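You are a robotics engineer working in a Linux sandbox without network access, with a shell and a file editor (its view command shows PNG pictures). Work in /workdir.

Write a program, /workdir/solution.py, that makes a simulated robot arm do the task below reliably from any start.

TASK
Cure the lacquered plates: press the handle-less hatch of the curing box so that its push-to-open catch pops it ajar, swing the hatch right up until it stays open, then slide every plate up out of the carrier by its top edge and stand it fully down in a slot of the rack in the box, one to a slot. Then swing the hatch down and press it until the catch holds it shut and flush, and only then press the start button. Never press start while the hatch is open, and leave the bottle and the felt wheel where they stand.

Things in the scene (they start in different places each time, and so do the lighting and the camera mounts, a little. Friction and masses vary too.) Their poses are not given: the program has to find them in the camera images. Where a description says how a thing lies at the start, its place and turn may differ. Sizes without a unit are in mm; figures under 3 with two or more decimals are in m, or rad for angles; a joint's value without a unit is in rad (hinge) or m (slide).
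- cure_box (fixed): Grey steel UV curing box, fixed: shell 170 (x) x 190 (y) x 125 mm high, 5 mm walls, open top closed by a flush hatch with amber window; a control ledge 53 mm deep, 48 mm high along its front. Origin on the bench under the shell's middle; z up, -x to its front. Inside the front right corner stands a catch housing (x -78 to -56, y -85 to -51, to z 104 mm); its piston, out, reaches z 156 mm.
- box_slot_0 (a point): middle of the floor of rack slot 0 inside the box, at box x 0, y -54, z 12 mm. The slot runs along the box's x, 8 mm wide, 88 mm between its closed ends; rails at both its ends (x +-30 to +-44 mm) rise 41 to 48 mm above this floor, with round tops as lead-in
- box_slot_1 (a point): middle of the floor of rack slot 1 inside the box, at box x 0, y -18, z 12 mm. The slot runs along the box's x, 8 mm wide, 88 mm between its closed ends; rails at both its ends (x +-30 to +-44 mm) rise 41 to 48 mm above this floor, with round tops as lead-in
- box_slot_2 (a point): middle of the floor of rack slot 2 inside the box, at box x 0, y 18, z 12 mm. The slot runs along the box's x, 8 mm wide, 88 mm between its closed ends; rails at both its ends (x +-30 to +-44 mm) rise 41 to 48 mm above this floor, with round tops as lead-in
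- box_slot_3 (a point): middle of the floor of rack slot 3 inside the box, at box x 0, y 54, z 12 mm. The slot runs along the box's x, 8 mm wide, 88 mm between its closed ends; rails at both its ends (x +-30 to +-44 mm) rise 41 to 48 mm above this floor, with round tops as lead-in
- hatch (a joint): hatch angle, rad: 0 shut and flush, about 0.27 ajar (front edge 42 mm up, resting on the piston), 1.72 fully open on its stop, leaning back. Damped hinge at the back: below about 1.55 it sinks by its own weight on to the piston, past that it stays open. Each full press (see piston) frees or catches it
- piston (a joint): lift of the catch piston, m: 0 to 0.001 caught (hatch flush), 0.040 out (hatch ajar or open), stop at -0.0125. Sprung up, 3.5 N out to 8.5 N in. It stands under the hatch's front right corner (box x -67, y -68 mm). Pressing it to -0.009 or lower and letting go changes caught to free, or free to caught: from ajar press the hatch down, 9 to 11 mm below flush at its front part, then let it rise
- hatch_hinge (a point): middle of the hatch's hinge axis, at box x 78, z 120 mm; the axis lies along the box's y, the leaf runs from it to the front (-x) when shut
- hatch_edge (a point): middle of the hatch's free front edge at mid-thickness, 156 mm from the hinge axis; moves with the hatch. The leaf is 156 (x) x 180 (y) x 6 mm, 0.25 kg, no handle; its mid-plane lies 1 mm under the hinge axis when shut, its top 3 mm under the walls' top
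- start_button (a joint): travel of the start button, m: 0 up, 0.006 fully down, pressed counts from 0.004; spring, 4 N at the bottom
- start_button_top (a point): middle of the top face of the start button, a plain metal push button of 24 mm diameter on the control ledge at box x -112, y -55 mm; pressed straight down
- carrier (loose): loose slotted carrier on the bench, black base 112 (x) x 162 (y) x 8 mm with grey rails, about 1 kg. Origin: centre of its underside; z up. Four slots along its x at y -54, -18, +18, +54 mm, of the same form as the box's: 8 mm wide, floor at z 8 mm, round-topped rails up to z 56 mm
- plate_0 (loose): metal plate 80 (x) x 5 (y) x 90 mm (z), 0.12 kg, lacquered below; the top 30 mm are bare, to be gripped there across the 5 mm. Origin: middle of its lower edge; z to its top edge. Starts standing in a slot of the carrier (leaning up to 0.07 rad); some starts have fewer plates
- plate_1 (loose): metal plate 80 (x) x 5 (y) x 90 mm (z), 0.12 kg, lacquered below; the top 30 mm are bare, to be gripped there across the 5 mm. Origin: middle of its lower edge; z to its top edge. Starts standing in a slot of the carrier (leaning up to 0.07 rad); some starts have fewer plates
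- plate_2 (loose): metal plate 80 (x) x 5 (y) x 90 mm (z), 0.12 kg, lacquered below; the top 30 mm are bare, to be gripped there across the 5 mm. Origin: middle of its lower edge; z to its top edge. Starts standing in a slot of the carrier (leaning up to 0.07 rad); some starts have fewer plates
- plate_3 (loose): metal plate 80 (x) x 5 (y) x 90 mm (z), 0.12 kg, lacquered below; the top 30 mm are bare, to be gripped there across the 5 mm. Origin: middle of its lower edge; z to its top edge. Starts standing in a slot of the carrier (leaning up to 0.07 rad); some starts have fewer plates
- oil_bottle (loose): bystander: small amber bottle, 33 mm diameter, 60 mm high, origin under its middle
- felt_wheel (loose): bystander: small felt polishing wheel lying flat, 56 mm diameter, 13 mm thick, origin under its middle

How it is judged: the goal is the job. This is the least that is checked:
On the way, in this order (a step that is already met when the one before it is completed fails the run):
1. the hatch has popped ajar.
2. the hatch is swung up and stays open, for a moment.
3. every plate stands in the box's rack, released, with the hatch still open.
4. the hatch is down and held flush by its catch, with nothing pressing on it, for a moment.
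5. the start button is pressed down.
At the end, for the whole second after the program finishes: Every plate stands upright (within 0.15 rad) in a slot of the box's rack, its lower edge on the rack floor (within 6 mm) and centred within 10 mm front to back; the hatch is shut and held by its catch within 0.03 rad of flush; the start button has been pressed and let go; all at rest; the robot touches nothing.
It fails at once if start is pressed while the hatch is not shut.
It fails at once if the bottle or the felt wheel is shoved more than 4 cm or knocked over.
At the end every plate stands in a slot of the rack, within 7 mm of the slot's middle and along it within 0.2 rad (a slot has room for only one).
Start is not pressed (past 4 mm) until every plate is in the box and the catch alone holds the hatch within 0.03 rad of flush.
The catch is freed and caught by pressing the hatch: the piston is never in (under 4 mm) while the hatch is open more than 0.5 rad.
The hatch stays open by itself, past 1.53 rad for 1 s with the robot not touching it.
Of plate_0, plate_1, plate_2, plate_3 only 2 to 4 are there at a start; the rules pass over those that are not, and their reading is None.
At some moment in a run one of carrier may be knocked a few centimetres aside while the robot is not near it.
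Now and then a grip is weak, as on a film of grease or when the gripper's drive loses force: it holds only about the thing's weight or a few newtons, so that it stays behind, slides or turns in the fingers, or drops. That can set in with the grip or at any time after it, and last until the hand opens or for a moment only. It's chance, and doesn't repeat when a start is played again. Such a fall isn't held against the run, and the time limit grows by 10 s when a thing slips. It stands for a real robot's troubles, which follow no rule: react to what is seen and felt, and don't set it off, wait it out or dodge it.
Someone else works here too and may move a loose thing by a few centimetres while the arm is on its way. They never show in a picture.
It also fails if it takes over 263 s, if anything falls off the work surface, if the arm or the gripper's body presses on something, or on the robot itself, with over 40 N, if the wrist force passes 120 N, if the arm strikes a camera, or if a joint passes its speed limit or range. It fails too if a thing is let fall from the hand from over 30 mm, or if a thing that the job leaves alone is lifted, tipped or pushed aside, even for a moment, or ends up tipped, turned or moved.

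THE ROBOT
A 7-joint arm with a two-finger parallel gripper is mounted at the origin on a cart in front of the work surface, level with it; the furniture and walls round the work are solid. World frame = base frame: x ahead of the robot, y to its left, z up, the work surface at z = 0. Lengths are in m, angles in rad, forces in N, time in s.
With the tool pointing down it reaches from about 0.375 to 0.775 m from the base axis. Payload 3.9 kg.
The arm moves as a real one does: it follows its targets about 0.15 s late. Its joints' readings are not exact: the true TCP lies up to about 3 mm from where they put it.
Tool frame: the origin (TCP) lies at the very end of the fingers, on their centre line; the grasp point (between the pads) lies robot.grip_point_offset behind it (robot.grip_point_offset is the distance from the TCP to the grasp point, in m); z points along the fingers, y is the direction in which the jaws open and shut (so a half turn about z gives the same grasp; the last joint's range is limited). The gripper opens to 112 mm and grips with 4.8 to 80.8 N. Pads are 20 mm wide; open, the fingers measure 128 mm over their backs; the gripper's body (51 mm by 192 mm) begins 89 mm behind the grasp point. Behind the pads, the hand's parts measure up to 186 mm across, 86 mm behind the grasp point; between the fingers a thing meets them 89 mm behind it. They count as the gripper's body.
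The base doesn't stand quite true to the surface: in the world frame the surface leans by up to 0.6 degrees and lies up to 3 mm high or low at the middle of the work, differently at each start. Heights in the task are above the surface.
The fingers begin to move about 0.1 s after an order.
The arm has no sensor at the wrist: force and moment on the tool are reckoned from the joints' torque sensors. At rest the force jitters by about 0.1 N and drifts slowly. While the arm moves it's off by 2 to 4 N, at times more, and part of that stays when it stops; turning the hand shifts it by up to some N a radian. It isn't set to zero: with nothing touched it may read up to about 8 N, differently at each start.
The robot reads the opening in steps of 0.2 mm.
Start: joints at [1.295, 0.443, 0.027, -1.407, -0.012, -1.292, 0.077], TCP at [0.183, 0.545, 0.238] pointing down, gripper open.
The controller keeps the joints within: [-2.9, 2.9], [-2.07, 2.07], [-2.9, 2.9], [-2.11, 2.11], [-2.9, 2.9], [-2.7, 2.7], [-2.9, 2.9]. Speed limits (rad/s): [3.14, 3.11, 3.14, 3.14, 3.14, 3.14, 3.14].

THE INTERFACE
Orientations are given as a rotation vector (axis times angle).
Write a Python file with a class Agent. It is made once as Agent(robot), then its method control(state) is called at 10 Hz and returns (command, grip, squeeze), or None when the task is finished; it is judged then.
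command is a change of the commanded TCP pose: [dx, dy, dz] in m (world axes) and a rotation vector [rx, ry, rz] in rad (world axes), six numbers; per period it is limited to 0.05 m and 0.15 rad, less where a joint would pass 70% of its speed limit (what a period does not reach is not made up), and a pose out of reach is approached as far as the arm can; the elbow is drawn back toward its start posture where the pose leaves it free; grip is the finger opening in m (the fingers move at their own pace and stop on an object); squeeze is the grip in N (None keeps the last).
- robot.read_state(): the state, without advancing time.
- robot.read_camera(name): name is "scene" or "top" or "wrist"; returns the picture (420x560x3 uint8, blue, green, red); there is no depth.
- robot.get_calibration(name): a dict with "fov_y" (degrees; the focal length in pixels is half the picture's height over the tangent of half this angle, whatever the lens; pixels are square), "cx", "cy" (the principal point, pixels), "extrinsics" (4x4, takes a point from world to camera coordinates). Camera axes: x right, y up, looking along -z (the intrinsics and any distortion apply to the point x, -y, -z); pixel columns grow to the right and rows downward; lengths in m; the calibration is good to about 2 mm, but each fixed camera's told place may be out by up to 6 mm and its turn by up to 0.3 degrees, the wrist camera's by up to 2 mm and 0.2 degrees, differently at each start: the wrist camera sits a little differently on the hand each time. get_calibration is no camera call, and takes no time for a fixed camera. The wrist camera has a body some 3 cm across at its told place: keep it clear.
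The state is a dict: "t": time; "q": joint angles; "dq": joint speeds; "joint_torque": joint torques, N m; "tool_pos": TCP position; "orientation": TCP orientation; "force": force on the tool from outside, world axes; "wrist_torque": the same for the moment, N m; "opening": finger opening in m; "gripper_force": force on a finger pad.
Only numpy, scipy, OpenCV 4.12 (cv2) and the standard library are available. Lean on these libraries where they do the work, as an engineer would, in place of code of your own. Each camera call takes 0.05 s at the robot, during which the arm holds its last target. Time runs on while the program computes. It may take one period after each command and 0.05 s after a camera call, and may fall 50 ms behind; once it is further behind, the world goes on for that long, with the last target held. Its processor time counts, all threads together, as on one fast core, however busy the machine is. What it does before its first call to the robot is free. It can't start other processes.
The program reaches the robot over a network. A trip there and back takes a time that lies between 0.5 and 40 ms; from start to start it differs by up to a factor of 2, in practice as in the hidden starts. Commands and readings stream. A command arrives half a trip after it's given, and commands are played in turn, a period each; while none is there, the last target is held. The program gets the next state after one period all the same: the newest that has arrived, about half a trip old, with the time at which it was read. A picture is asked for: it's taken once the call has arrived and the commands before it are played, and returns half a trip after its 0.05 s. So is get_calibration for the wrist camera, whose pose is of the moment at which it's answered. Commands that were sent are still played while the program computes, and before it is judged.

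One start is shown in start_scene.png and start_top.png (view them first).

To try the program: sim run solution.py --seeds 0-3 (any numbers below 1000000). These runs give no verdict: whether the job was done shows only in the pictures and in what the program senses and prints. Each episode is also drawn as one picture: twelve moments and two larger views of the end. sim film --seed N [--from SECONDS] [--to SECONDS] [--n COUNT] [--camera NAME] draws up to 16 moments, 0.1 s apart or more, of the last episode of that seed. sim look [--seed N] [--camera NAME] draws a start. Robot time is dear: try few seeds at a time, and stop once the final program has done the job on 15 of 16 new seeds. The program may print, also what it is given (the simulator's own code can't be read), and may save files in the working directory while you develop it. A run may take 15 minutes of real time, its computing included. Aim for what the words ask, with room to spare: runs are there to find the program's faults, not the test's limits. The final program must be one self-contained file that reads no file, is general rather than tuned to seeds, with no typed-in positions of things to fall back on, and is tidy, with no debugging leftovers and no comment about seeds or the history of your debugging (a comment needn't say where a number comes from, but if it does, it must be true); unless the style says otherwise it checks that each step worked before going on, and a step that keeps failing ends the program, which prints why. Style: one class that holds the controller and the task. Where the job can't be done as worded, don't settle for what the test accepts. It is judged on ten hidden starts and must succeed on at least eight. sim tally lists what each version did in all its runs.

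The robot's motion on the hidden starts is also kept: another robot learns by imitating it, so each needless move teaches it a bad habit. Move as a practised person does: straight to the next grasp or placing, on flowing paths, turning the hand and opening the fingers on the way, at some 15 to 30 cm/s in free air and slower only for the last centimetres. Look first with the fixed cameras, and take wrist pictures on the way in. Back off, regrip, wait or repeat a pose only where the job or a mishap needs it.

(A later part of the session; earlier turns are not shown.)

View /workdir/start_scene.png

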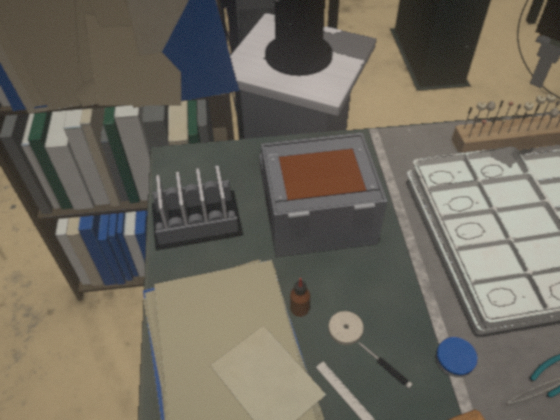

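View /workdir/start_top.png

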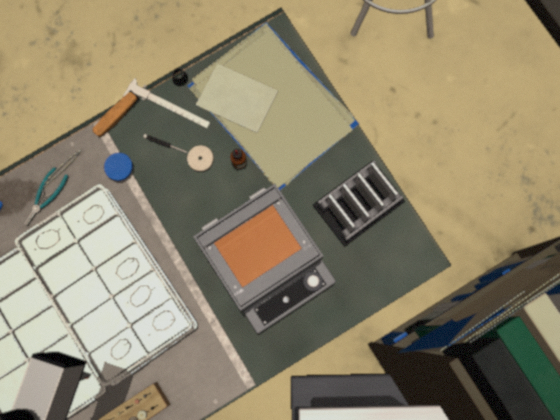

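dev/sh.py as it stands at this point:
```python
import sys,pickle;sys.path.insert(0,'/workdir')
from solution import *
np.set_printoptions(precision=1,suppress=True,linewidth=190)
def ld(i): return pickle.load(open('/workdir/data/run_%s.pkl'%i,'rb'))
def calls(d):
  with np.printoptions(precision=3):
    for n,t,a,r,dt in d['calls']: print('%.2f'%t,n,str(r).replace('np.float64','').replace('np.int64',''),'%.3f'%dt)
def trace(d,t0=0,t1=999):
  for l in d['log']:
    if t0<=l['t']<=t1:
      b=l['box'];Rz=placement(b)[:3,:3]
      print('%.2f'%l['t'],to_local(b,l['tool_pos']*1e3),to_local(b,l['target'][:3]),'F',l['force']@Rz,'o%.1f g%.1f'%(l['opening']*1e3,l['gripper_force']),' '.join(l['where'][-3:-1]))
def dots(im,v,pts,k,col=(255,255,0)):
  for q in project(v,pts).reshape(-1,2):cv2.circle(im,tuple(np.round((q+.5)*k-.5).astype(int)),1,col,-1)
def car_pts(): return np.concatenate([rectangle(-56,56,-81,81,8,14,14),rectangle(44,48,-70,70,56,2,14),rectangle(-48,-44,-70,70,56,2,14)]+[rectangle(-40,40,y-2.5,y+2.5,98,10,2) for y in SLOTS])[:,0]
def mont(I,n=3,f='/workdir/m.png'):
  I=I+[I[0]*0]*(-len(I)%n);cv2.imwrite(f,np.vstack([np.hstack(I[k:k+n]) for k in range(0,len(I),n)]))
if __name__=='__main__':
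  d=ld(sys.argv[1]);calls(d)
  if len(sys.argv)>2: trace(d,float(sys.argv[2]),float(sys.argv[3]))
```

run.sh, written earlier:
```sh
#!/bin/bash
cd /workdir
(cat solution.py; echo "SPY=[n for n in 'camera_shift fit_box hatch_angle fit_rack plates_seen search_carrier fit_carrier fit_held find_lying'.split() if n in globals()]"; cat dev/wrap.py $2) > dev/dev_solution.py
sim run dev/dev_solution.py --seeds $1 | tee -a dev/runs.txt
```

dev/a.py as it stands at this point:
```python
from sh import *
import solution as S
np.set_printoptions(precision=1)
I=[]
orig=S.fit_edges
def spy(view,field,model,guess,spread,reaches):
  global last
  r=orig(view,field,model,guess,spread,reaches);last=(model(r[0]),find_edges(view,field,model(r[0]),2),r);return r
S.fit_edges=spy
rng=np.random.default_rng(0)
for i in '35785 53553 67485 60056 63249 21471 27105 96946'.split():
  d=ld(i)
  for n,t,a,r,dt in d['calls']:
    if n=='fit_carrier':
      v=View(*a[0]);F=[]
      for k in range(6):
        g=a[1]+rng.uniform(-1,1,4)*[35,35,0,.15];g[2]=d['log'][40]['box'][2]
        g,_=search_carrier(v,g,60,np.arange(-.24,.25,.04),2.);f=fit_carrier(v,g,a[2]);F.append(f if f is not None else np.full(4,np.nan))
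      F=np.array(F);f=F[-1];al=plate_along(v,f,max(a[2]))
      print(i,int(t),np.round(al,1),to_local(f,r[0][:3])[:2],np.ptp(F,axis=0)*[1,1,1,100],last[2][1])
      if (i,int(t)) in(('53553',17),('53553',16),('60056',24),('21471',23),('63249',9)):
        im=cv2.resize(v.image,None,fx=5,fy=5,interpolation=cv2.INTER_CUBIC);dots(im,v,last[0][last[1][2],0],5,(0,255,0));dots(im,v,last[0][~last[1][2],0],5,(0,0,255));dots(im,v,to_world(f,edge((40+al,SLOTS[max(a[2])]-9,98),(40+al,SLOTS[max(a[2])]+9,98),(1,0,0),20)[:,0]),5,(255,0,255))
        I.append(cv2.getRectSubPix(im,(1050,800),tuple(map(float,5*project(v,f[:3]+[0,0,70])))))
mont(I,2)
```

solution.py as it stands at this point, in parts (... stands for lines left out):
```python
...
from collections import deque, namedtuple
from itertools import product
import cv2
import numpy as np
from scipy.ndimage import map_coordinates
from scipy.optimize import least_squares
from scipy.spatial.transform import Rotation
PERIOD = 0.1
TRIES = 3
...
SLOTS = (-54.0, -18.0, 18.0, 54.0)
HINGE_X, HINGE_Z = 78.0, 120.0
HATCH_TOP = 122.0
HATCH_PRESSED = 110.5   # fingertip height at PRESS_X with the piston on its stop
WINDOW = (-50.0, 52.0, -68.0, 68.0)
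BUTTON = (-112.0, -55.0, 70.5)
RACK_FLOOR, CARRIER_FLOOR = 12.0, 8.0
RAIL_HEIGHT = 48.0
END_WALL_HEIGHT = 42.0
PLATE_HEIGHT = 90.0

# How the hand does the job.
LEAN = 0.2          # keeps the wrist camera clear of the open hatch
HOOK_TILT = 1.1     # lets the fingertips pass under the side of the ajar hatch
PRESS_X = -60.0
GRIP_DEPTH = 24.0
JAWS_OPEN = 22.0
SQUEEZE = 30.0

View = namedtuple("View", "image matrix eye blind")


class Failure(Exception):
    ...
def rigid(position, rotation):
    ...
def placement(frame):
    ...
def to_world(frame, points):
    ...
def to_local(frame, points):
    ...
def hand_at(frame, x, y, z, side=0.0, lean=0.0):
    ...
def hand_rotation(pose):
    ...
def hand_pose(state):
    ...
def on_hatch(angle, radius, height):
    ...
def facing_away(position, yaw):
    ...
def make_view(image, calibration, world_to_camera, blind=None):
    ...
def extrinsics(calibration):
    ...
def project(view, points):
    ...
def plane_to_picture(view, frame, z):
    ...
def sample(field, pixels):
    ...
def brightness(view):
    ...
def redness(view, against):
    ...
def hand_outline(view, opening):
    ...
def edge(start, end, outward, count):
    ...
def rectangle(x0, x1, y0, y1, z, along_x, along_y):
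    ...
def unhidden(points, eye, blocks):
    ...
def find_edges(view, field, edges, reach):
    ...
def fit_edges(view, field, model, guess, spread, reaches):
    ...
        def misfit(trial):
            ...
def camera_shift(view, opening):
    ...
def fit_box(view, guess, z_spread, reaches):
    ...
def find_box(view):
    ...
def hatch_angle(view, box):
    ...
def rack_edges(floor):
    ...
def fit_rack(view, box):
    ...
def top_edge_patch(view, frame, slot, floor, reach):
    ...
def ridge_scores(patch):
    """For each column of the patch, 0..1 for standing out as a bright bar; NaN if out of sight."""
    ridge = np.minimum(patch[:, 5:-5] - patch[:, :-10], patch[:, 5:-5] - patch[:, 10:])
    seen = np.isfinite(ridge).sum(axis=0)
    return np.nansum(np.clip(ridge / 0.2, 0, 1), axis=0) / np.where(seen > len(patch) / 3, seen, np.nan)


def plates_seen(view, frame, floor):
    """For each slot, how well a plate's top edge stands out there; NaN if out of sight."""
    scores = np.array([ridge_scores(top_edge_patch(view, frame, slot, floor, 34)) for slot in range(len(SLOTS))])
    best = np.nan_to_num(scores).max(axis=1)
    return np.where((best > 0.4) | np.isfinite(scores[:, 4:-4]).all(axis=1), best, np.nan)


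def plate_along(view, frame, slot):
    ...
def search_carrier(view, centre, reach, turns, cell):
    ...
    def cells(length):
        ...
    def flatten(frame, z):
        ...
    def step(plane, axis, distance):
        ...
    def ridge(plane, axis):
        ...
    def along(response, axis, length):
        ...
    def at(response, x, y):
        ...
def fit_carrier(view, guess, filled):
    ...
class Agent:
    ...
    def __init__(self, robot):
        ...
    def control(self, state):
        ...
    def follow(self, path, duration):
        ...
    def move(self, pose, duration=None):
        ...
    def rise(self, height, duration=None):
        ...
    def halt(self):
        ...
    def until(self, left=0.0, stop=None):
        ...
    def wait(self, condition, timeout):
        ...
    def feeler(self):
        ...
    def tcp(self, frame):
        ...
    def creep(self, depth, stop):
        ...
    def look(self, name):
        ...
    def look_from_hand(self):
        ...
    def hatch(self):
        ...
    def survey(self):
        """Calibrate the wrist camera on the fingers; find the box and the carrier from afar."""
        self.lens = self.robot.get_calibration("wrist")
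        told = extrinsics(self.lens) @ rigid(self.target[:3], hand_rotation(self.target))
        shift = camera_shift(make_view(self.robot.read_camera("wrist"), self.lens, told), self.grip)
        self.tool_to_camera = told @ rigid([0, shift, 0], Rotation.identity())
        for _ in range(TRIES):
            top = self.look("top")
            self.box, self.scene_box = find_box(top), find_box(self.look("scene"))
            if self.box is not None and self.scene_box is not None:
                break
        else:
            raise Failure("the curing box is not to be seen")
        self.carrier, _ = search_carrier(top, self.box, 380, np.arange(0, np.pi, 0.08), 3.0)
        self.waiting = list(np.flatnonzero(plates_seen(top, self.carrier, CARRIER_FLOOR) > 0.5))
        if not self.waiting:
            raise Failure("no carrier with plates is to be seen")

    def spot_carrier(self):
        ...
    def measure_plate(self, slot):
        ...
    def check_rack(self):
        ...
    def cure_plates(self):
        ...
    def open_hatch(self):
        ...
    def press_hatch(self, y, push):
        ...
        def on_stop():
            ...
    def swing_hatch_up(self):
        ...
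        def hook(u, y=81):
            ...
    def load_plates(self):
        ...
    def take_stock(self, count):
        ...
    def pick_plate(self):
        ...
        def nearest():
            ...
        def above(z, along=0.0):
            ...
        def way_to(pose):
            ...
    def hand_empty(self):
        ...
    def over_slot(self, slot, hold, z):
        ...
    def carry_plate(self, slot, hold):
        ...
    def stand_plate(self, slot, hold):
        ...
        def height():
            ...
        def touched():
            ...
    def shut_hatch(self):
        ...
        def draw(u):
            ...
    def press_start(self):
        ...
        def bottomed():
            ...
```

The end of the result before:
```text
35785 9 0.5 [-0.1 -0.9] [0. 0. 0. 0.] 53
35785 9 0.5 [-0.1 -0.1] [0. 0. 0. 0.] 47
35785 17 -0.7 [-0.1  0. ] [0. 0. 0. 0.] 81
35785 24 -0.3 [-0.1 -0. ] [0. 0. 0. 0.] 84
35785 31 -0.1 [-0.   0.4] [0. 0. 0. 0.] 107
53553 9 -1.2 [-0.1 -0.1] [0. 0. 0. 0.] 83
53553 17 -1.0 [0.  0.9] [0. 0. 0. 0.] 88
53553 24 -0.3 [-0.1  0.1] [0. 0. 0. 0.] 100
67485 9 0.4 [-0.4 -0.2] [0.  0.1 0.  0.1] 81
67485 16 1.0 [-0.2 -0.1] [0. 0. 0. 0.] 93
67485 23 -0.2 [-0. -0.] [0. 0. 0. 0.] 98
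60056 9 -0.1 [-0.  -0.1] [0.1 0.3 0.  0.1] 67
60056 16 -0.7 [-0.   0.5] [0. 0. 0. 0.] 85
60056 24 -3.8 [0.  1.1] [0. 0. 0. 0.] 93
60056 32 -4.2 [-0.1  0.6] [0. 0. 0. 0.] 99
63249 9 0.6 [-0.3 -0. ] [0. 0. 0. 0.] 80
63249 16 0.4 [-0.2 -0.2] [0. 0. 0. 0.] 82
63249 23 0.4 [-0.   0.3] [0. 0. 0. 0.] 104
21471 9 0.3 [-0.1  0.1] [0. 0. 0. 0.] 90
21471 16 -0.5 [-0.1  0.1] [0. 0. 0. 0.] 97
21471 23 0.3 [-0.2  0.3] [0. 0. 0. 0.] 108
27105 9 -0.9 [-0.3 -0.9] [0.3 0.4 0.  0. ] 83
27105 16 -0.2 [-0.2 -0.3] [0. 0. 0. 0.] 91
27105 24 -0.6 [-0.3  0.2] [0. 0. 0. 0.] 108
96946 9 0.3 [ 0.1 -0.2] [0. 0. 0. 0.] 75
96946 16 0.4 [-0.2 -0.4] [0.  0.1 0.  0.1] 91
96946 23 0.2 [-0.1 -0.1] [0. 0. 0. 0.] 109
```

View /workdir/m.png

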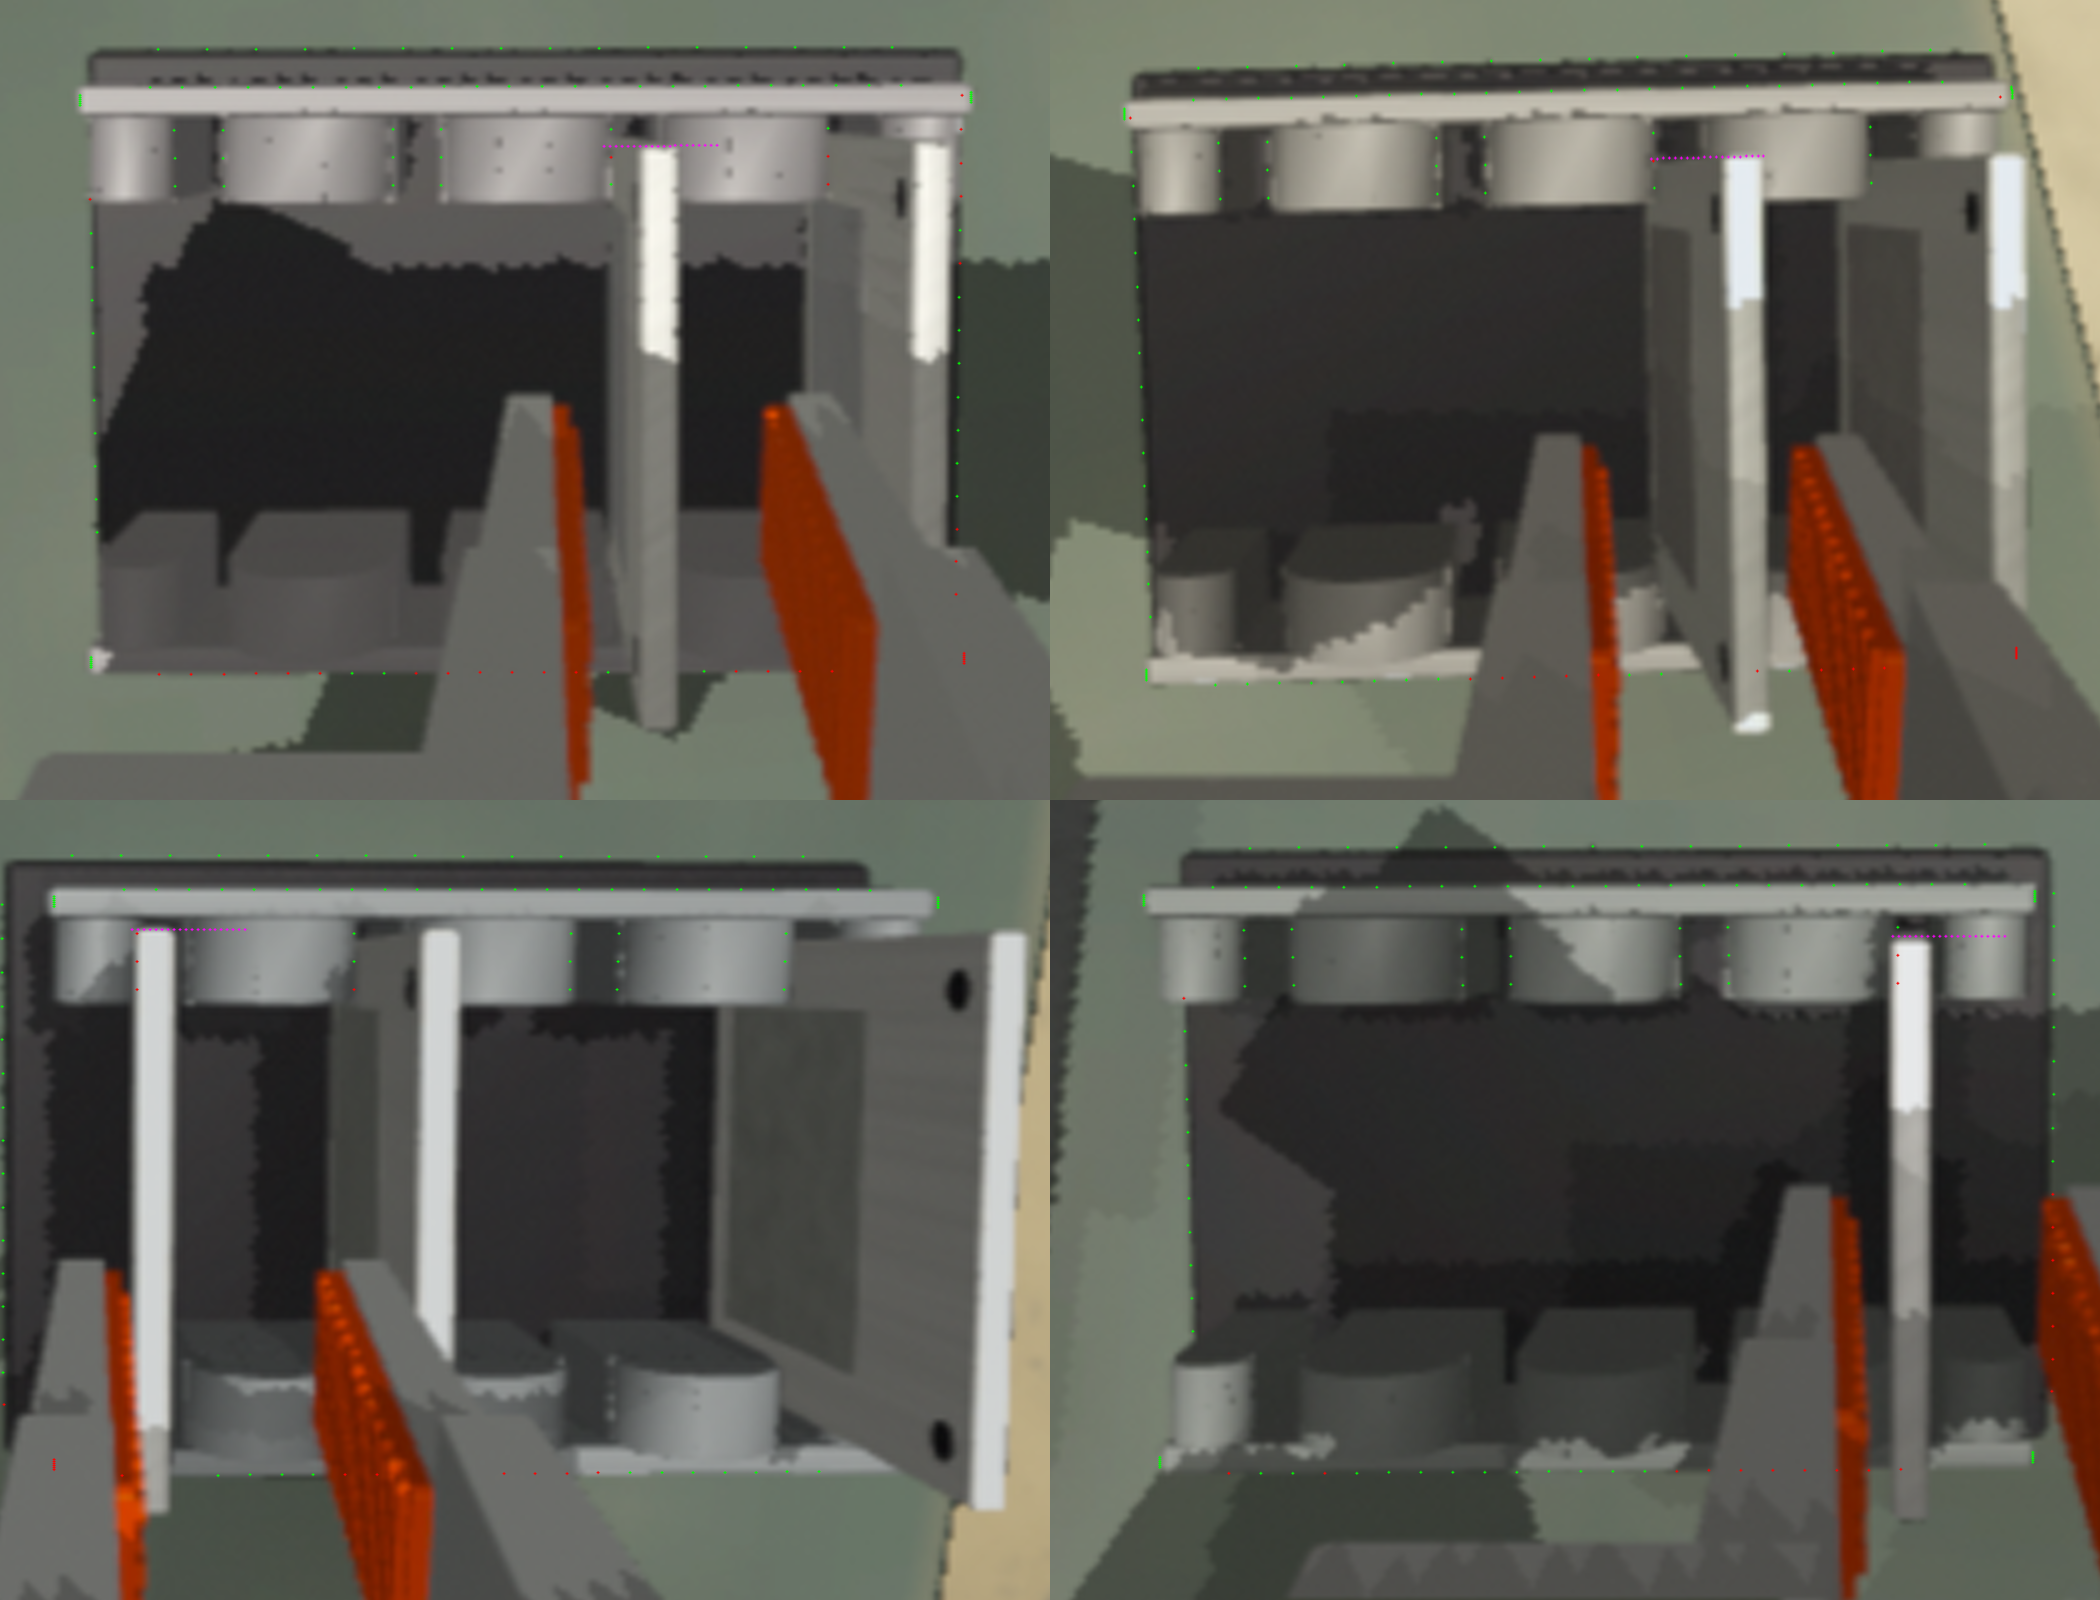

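```bash
cd /workdir; sed -i 's/JAWS_OPEN = 22.0/JAWS_OPEN = 25.0/' solution.py; rm data/run_51550.pkl; dev/run.sh 2,10-16 | grep -v drawn
```

```text
seed 2: ran (45.87 s, 0.19 s of it while the program computed)
  peaks (forces smoothed over 0.04 s; joint_speed as a share of its limit): {'wrist_N': 30.72, 'joint_speed': 0.35}; upsets: ['carrier knocked at 44.2 s']
  printed:
    id 51550
    placed at -0.5 3.0 22 [ 2.3  0.3 66.8] -0.0
    placed at 1.3 15.7 30 [ 2.3  0.5 66.7] -0.0
    placed at 1.3 15.2 30 [ 2.3  0.6 66.7] -0.0
    placed at 1.3 15.3 30 [ 2.4  0.8 66.6] -0.0
    button at [-113.4425129   -55.26176243   63.70708788]
seed 10: ran (38.32 s, 0.13 s of it while the program computed)
  peaks (forces smoothed over 0.04 s; joint_speed as a share of its limit): {'wrist_N': 32.77, 'joint_speed': 0.44}
  printed:
    id 29482
    placed at 4.4 24.8 30 [ 2.5  0.3 66.8] -0.0
    placed at 1.4 22.7 30 [ 2.6  0.6 66.6] -0.0
    placed at 1.4 19.0 30 [ 2.7  0.8 66.6] -0.0
    button at [-113.77024953  -55.60370269   64.52938954]
seed 11: ran (46.54 s, 0.18 s of it while the program computed)
  peaks (forces smoothed over 0.04 s; joint_speed as a share of its limit): {'wrist_N': 32.59, 'joint_speed': 0.49}; upsets: ['carrier knocked at 28.3 s']
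  printed:
    id 52851
    placed at -1.1 17.1 30 [ 2.4  0.2 66.9] -0.0
    placed at -1.2 16.1 30 [ 2.5  0.4 66.7] -0.0
    placed at 2.2 25.3 30 [ 2.6  0.4 66.7] 0.0
    placed at -1.1 16.0 30 [ 2.5  0.4 66.8] 0.0
    button at [-113.65820056  -55.601483     64.62670489]
seed 12: ran (39.05 s, 0.18 s of it while the program computed)
  peaks (forces smoothed over 0.04 s; joint_speed as a share of its limit): {'wrist_N': 32.73, 'joint_speed': 0.51}; upsets: ['carrier knocked at 11.9 s']
  printed:
    id 90229
    placed at -1.5 16.8 30 [ 2.4  0.1 66.9] 0.0
    placed at -1.8 4.2 30 [ 2.5  0.2 66.8] 0.0
    placed at -1.5 17.1 30 [ 2.6  0.2 66.8] 0.0
    button at [-113.69534461  -55.87106159   64.17260192]
seed 13: ran (46.81 s, 0.29 s of it while the program computed)
  peaks (forces smoothed over 0.04 s; joint_speed as a share of its limit): {'wrist_N': 32.48, 'joint_speed': 0.34}
  printed:
    id 74606
    placed at 1.5 7.9 30 [ 2.4  0.3 66.8] -0.0
    placed at 1.0 20.4 30 [ 2.4  0.4 66.7] -0.0
    placed at 0.9 17.4 30 [ 2.4  0.5 66.7] -0.0
    placed at 0.9 19.2 30 [ 2.4  0.6 66.6] -0.0
    button at [-113.53919178  -55.24666165   64.15492948]
seed 14: ran (24.28 s, 0.28 s of it while the program computed)
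  peaks (forces smoothed over 0.04 s; joint_speed as a share of its limit): {'wrist_N': 27.54, 'joint_speed': 0.51}; upsets: ['carrier knocked at 20.2 s']
  printed:
    id 69139
    placed at -1.2 16.9 30 [ 2.5  0.3 66.8] 0.0
    button at [-113.39667476  -54.94235475   64.52018093]
seed 15: ran (46.39 s, 0.33 s of it while the program computed)
  peaks (forces smoothed over 0.04 s; joint_speed as a share of its limit): {'wrist_N': 33.89, 'joint_speed': 0.35}; upsets: ['carrier knocked at 29.6 s']
  printed:
    id 03993
    placed at 1.5 24.8 30 [ 2.4  0.2 66.8] -0.0
    placed at 1.4 23.4 30 [ 2.4  0.4 66.8] -0.0
    placed at 1.4 24.9 30 [ 2.4  0.5 66.7] -0.0
    placed at 1.6 31.1 30 [ 2.4  0.2 66.9] -0.0
    button at [-113.5241791   -55.3338647    63.66376685]
seed 16: ran (39.35 s, 0.16 s of it while the program computed)
  peaks (forces smoothed over 0.04 s; joint_speed as a share of its limit): {'wrist_N': 31.46, 'joint_speed': 0.53}
  printed:
    id 08832
    placed at -0.6 15.2 30 [ 3.3  1.5 66.9] -0.0
    placed at -0.7 8.9 30 [ 2.5  0.3 66.8] 0.0
    placed at -0.7 6.6 30 [ 2.6  0.3 66.8] 0.0
    button at [-113.57669614  -55.48051956   64.72939796]
8 run
```

```bash
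cd /workdir; ls pics | tail -9; cd dev; python3 sh.py 69139; cat > a.py <<'E'
from sh import *
d=ld('69139');I=[]
for n,t,a,r,dt in d['calls']:
  if n in('search_carrier',) or n=='plates_seen' and a[2]==12:
    v=View(*a[0]);im=cv2.resize(v.image,None,fx=3,fy=3,interpolation=cv2.INTER_CUBIC);f=r[0] if n[0]=='s' else a[1];dots(im,v,to_world(f,car_pts()),3)
    c=(project(v,f[:3]+[0,0,50])*3).astype(int);im=cv2.getRectSubPix(im,(800,600),tuple(map(float,c)));cv2.putText(im,'%s %.1f'%(n,t),(5,20),0,.7,(0,255,255),2);I.append(im)
mont(I[:9],2)
E
python3 a.py
```

View /workdir/m.png

```text
film_31_16.png
film_31_2.png
look_1.png
look_2.png
look_3.png
look_4.png
look_5.png
look_6.png
look_7.png
0.00 camera_shift 1.812261001495481 0.014
0.00 fit_box [461.294 245.027  -0.      0.577] 0.010
0.00 fit_box [466.792 242.485  -0.      0.573] 0.012
0.00 search_carrier (array([579.594,  43.044,  -1.525,   0.555]), 5.1437296867370605) 0.268
0.00 plates_seen [0.124 1.    1.    0.078] 0.004
2.22 fit_box [460.085 239.396   0.167   0.581] 0.009
4.58 hatch_angle 0.26 0.012
7.84 hatch_angle 1.7 0.008
8.91 search_carrier (array([586.711,  41.68 ,  -0.   ,   0.555]), 5.361835479736328) 0.044
8.91 plates_seen [0.13  1.    1.    0.036] 0.004
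9.57 search_carrier (array([580.004,  38.591,  -1.525,   0.555]), 4.612442970275879) 0.037
9.57 fit_carrier [580.595  39.412  -1.525   0.565] 0.012
9.57 plate_along -0.7113158017441581 0.004
13.08 fit_rack [461.427 238.925  -1.525   0.581] 0.006
15.35 plates_seen [0.137 0.552 0.02  0.689] 0.002
20.82 hatch_angle 0.0 0.012
```

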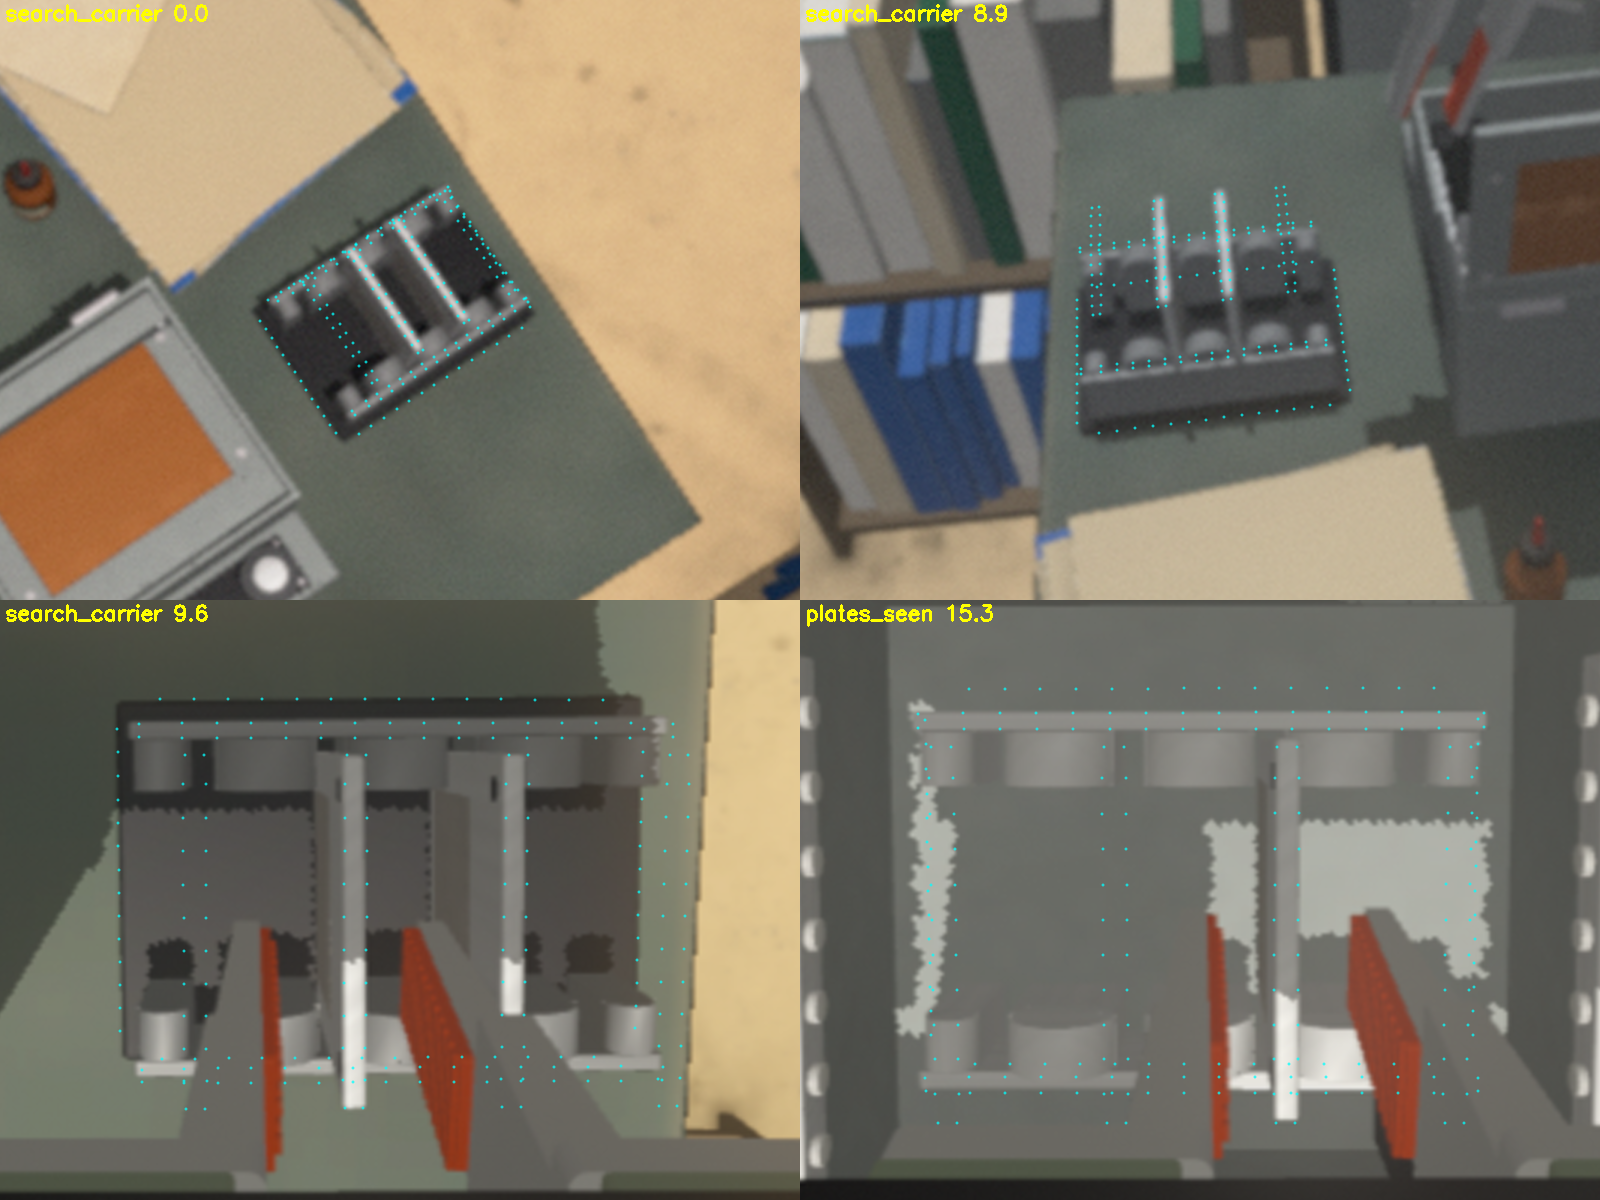

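```bash
cd /workdir/dev; cat > a.py <<'E'
from sh import *
import glob,os
np.set_printoptions(precision=2)
def sc(view,frame,slot,floor=12):
  x,y=np.meshgrid(np.arange(-34,35,1.),np.arange(-12,12.1,.5),indexing='ij')
  P=np.log(sample(brightness(view),project(view,to_world(frame,np.stack([x,y+SLOTS[slot],np.full_like(x,floor+90)],-1)))))
  st=np.abs(P[:,4:]-P[:,:-4])
  pk=st[:,3:-3]-np.maximum(0,np.minimum(st[:,6:],st[:,:-6]))
  both=np.minimum(pk[:,10:],pk[:,:-10]);seen=np.isfinite(both).sum(0)
  s=np.nansum(np.clip(both/.08,0,1),0)/np.maximum(seen,30)
  return s.max()
pos=[];neg=[];tg=[]
for f in sorted(glob.glob('../data/run_?????.pkl'),key=os.path.getmtime):
  d=pickle.load(open(f,'rb'));C=[c for c in d['calls'] if c[0]=='plates_seen'];n=int((C[0][3]>.5).sum());R=[c for c in C if c[2][2]==12]
  for k,c in enumerate(R):
    k=k if len(R)>1 or '69139' in f else n-1
    v=View(*c[2][0]);s=np.array([sc(v,c[2][1],j) for j in range(4)]);tr=[n-1-k<=j<n for j in range(4)]
    print(f[-9:-4],np.array(tr,int),s,c[3]);pos+=list(s[tr]);neg+=list(s[~np.array(tr)]);tg.append(s[n-1-k])
print(np.sort(pos)[:10],np.sort(neg)[-10:],np.sort(tg)[:6])
E
python3 a.py
```

```text
35785 [1 1 1 1] [0.86 1.   0.93 0.98] [0.76 0.85 0.81 0.99]
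67485 [1 1 1 0] [0.95 1.   0.95 0.87] [0.71 0.66 0.63 0.13]
53553 [1 1 1 0] [0.78 1.   0.86 0.48] [0.7  0.85 0.53 0.22]
60056 [1 1 1 1] [0.94 1.   0.8  0.94] [0.5  0.69 0.62 0.78]
63249 [1 1 1 0] [0.93 1.   0.98 0.16] [0.64 0.85 0.74 0.16]
21471 [1 1 1 0] [0.86 1.   0.93 0.92] [0.61 0.85 0.72 0.13]
27105 [1 1 1 0] [0.94 1.   0.85 0.33] [0.78 0.85 0.45 0.14]
96946 [1 1 1 0] [0.91 1.   0.98 0.25] [0.76 0.85 0.81 0.14]
29482 [0 0 1 0] [0.26 0.08 0.9  0.13] [0.22 0.09 0.71 0.22]
29482 [0 1 1 0] [0.12 0.93 1.   0.31] [0.06 0.71 0.97 0.12]
29482 [1 1 1 0] [0.91 0.95 0.9  0.36] [0.67 0.95 0.85 0.13]
90229 [0 0 1 0] [0.28 0.1  0.93 0.15] [0.19 0.03 0.89 0.22]
90229 [0 1 1 0] [0.1  0.93 1.   0.31] [0.08 0.85 0.98 0.19]
90229 [1 1 1 0] [0.95 1.   0.86 0.24] [0.76 0.95 0.81 0.1 ]
51550 [0 0 0 1] [0.09 0.1  0.16 0.85] [0.02 0.11 0.19 0.88]
51550 [0 0 1 1] [0.19 0.13 0.92 1.  ] [0.19 0.13 0.84 1.  ]
51550 [0 1 1 1] [0.22 0.83 1.   1.  ] [0.24 0.83 1.   1.  ]
51550 [1 1 1 1] [0.93 1.   1.   1.  ] [0.82 1.   0.99 1.  ]
69139 [0 1 0 0] [0.74 0.92 0.05 0.84] [0.14 0.55 0.02 0.69]
52851 [0 0 0 1] [0.08 0.07 0.05 0.93] [0.02 0.06 0.03 0.87]
52851 [0 0 1 1] [0.25 0.05 0.93 1.  ] [0.2  0.03 0.89 0.97]
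52851 [0 1 1 1] [0.07 0.93 1.   0.96] [0.06 0.87 0.99 1.  ]
52851 [1 1 1 1] [0.92 1.   0.86 1.  ] [0.78 0.99 0.8  1.  ]
74606 [0 0 0 1] [0.03 0.16 0.07 0.95] [0.01 0.17 0.1  0.8 ]
74606 [0 0 1 1] [0.72 0.13 0.96 0.95] [0.16 0.11 0.8  0.98]
74606 [0 1 1 1] [0.23 0.97 1.   0.96] [0.3  0.8  1.   0.94]
74606 [1 1 1 1] [0.95 0.99 0.83 1.  ] [0.8  1.   0.77 1.  ]
08832 [0 0 1 0] [0.28 0.06 0.94 0.13] [0.2  0.04 0.88 0.16]
08832 [0 1 1 0] [0.11 0.93 1.   0.51] [0.07 0.89 1.   0.22]
08832 [1 1 1 0] [0.9  1.   0.92 0.36] [0.82 1.   0.71 0.17]
03993 [0 0 0 1] [0.09 0.26 0.08 0.93] [0.   0.15 0.05 0.84]
03993 [0 0 1 1] [0.29 0.07 0.92 1.  ] [0.21 0.05 0.83 1.  ]
03993 [0 1 1 1] [0.11 0.92 1.   0.93] [0.08 0.81 1.   0.91]
03993 [1 1 1 1] [0.95 1.   0.85 1.  ] [0.77 1.   0.76 1.  ]
[0.78 0.8  0.83 0.83 0.85 0.85 0.85 0.86 0.86 0.86] [0.33 0.36 0.36 0.48 0.51 0.72 0.74 0.84 0.87 0.92] [0.78 0.83 0.85 0.86 0.86 0.9 ]
```

```bash
cd /workdir/dev; cat > a.py <<'E'
from sh import *
import glob,os
I=[]
for f in sorted(glob.glob('../data/run_?????.pkl'),key=os.path.getmtime)[-8:]:
  d=pickle.load(open(f,'rb'));v0=make_view(d['views'][0][2][0],d['lens'],d['he'])
  c=project(v0,np.array([33.,0,-31]))
  for k,(n,t,a,r,dt) in enumerate([c for c in d['calls'] if c[0]=='fit_rack']):
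    im=cv2.resize(cv2.getRectSubPix(a[0][0],(40,70),(float(c[0]),float(c[1])+15)),None,fx=5,fy=5,interpolation=cv2.INTER_CUBIC);cv2.line(im,(150,100),(199,100),(0,255,255));cv2.putText(im,f[-9:-4]+' %d'%k,(3,340),0,.6,(0,255,255),2);I.append(im)
  g=[(round(l['t'],1),round(l['gripper_force'])) for l in d['log'] if any('carry' in w or 'stand' in w for w in l['where']) and l['grip']==0 and l['gripper_force']<29];print(f,g[:12])
mont(I,9)
E
python3 a.py; python3 sh.py 29482 10.5 15.2 | grep F
```

View /workdir/m.png

```text
../data/run_29482.pkl [(10.5, 0), (12.7, 10), (17.7, 0), (24.9, 0)]
../data/run_90229.pkl []
../data/run_51550.pkl [(10.5, 0), (10.8, 22), (10.9, 22), (11.0, 22), (11.1, 22), (11.2, 22), (11.3, 22), (11.4, 22), (11.5, 22), (11.6, 22), (11.7, 22), (11.8, 22)]
../data/run_69139.pkl [(10.8, 0)]
../data/run_52851.pkl [(10.5, 0), (18.0, 0), (25.6, 0), (26.3, 9), (32.9, 1)]
../data/run_74606.pkl []
../data/run_08832.pkl []
../data/run_03993.pkl [(10.7, 0), (18.1, 0), (25.4, 0), (32.9, 0)]
10.53 [ -10.6 -214.2   74.8] [ -11.1 -214.5   75.6] F [4.3 4.  2.4] o6.3 g0.0 load_plates:638 carry_plate:717
10.62 [ -10.6 -214.2   74.8] [ -11.1 -214.5   79.3] F [3.6 4.2 4.4] o4.8 g30.0 load_plates:638 carry_plate:717
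10.72 [ -10.6 -214.2   74.8] [ -11.1 -214.5   87.2] F [3.4 4.3 5.1] o4.8 g30.0 load_plates:638 carry_plate:719
10.82 [ -11.5 -213.6   74.8] [ -11.1 -214.5  100.4] F [4.8 2.6 3.5] o4.8 g30.0 load_plates:638 carry_plate:719
10.93 [ -13.9 -212.2   79. ] [ -11.1 -214.5  116. ] F [ 3.8  2.1 -0.2] o4.8 g30.0 load_plates:638 carry_plate:719
11.03 [ -12.9 -212.5   91.3] [ -11.1 -214.5  133. ] F [2.7 4.1 0.3] o4.8 g30.0 load_plates:638 carry_plate:719
11.12 [ -11.5 -213.   107.2] [ -11.1 -214.5  151.5] F [4.7 3.5 1.1] o4.8 g30.0 load_plates:638 carry_plate:719
11.22 [ -11.1 -213.1  123.7] [ -11.1 -214.5  170. ] F [ 3.8  3.6 -0.5] o4.8 g30.0 load_plates:638 carry_plate:719
11.32 [ -10.9 -213.1  141.2] [ -10.8 -209.9  187. ] F [4.4 3.3 0.7] o4.8 g30.0 load_plates:638 carry_plate:722
11.43 [ -10.9 -213.2  159.3] [ -10.1 -197.3  201.1] F [4.2 2.8 1.7] o4.8 g30.0 load_plates:638 carry_plate:722
11.53 [ -11.4 -211.5  176.7] [  -9.  -178.1  210.6] F [3.8 1.8 1.6] o4.8 g30.0 load_plates:638 carry_plate:722
11.62 [ -11.2 -203.3  191.8] [  -7.6 -154.2  214.2] F [3.5 2.1 2.8] o4.8 g30.0 load_plates:638 carry_plate:722
11.72 [  -8.8 -188.2  205. ] [  -6.  -127.   214.3] F [3.3 2.6 1.1] o4.8 g30.0 load_plates:638 carry_plate:722
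11.82 [  -5.5 -168.6  214. ] [ -4.3 -98.2 214.4] F [3.9 2.7 2.1] o4.8 g30.0 load_plates:638 carry_plate:722
11.93 [  -5.6 -143.8  216.4] [ -2.6 -69.4 214.5] F [4.3 3.7 0.3] o4.8 g30.0 load_plates:638 carry_plate:722
12.03 [  -4.9 -115.7  216.9] [ -1.  -42.3 214.6] F [4.1 2.6 2.2] o4.8 g30.0 load_plates:638 carry_plate:722
12.12 [ -2.9 -87.3 217.3] [  0.4 -18.3 214.7] F [4.2 2.8 1.5] o4.8 g30.0 load_plates:638 carry_plate:722
12.22 [ -1.2 -59.6 217.5] [  1.5   0.8 210.9] F [3.4 2.1 1.9] o4.8 g30.0 load_plates:638 carry_plate:725
12.32 [  0.4 -34.3 217.4] [  2.2  13.4 200.9] F [3.5 3.3 1.6] o4.8 g30.0 load_plates:638 carry_plate:725
12.43 [  1.9 -13.  214.9] [  2.5  18.  187.3] F [3.9 3.  2.6] o4.8 g30.0 load_plates:638 carry_plate:725
12.53 [  3.2   2.7 209.8] [  2.5  18.  172.4] F [3.4 5.1 1.6] o4.8 g30.0 load_plates:638 carry_plate:725
12.62 [  4.2  12.2 200. ] [  2.5  18.  158.7] F [3.6 3.5 2.3] o4.8 g30.0 load_plates:638 carry_plate:725
12.72 [  4.4  17.5 185.9] [  2.5  18.  148.7] F [3.5 3.8 1.7] o5.0 g10.1 load_plates:638 carry_plate:725
12.82 [  4.7  19.9 171.9] [  2.5  18.  144.8] F [3.9 3.9 1.6] o4.8 g30.0 load_plates:638 carry_plate:725
12.93 [  4.1  19.5 160.3] [  2.2  18.  143.5] F [4.8 3.4 1.9] o4.8 g30.0 load_plates:639 stand_plate:740
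13.09 [  3.   17.8 148.9] [  2.4  18.  139.9] F [4.2 4.4 1.1] o4.8 g30.0 load_plates:639 stand_plate:740
13.19 [  3.2  17.6 146.3] [  2.5  18.  134.5] F [4.  3.7 2.5] o4.8 g30.0 load_plates:639 stand_plate:740
13.29 [  3.3  17.9 143. ] [  2.5  18.  127.7] F [3.7 3.6 1.6] o4.8 g30.0 load_plates:639 stand_plate:740
13.39 [  3.2  18.  138. ] [  2.5  18.  120. ] F [4.  3.4 0.9] o4.8 g30.0 load_plates:639 stand_plate:740
13.49 [  3.1  18.1 131.6] [  2.5  18.  111.8] F [5.  3.3 2.6] o4.8 g30.0 load_plates:639 stand_plate:740
13.59 [  3.   18.2 124.2] [  2.5  18.  103.6] F [3.7 3.1 2.2] o4.8 g30.0 load_plates:639 stand_plate:740
13.69 [  2.9  18.2 116.3] [ 2.5 18.  95.9] F [3.6 3.7 2. ] o4.8 g30.0 load_plates:639 stand_plate:740
13.79 [  2.8  18.2 108.1] [ 2.5 18.  89.1] F [4.  2.8 2.4] o4.8 g30.0 load_plates:639 stand_plate:740
13.89 [  2.8  18.2 100.3] [ 2.5 18.  83.7] F [4.7 3.2 1.6] o4.8 g30.0 load_plates:639 stand_plate:740
13.99 [ 2.7 18.2 93.2] [ 2.5 18.  80.1] F [3.6 2.7 2.1] o4.8 g30.0 load_plates:639 stand_plate:740
14.09 [ 2.7 18.2 87.2] [ 2.5 18.  77.6] F [4.5 3.8 1.1] o4.8 g30.0 stand_plate:741 creep:488
14.19 [ 3.1 18.  83.3] [ 2.5 18.  77.6] F [-1.2  4.2 26.5] o4.8 g30.0 load_plates:639 stand_plate:747
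14.29 [ 5.7 17.3 83.1] [ 2.5 18.  77.6] F [-3.   5.9 37.7] o4.8 g30.0 load_plates:639 stand_plate:747
14.39 [ 3.6 18.  80. ] [ 2.5 18.  82.2] F [3.9 3.9 2.6] o11.6 g0.0 load_plates:639 stand_plate:749
14.49 [ 2.6 18.2 78.5] [ 2.5 18.  94. ] F [3.  3.7 1.7] o22.2 g0.0 load_plates:639 stand_plate:749
14.59 [ 1.4 18.1 78.5] [  2.5  18.  110. ] F [4.  3.3 0.8] o24.6 g0.0 load_plates:639 stand_plate:749
14.69 [-1.3 18.1 84.1] [  2.5  18.  127.6] F [3.7 4.7 1.1] o24.9 g0.0 load_plates:639 stand_plate:749
14.79 [ 0.4 18.2 99. ] [  2.5  18.  143.7] F [4.7 4.4 1.1] o25.1 g0.0 load_plates:639 stand_plate:749
14.89 [  1.2  18.5 115.6] [  2.2  14.1 155.4] F [3.2 2.5 1.8] o25.1 g0.0 load_plates:637 pick_plate:680
15.06 [  2.   18.6 138.1] [  1.6   3.1 160. ] F [4.2 3.8 1.4] o25.1 g0.0 load_plates:637 pick_plate:680
15.16 [  2.   17.8 148. ] [  0.6 -13.7 160. ] F [4.4 4.3 1.9] o25.1 g0.0 load_plates:637 pick_plate:680
```

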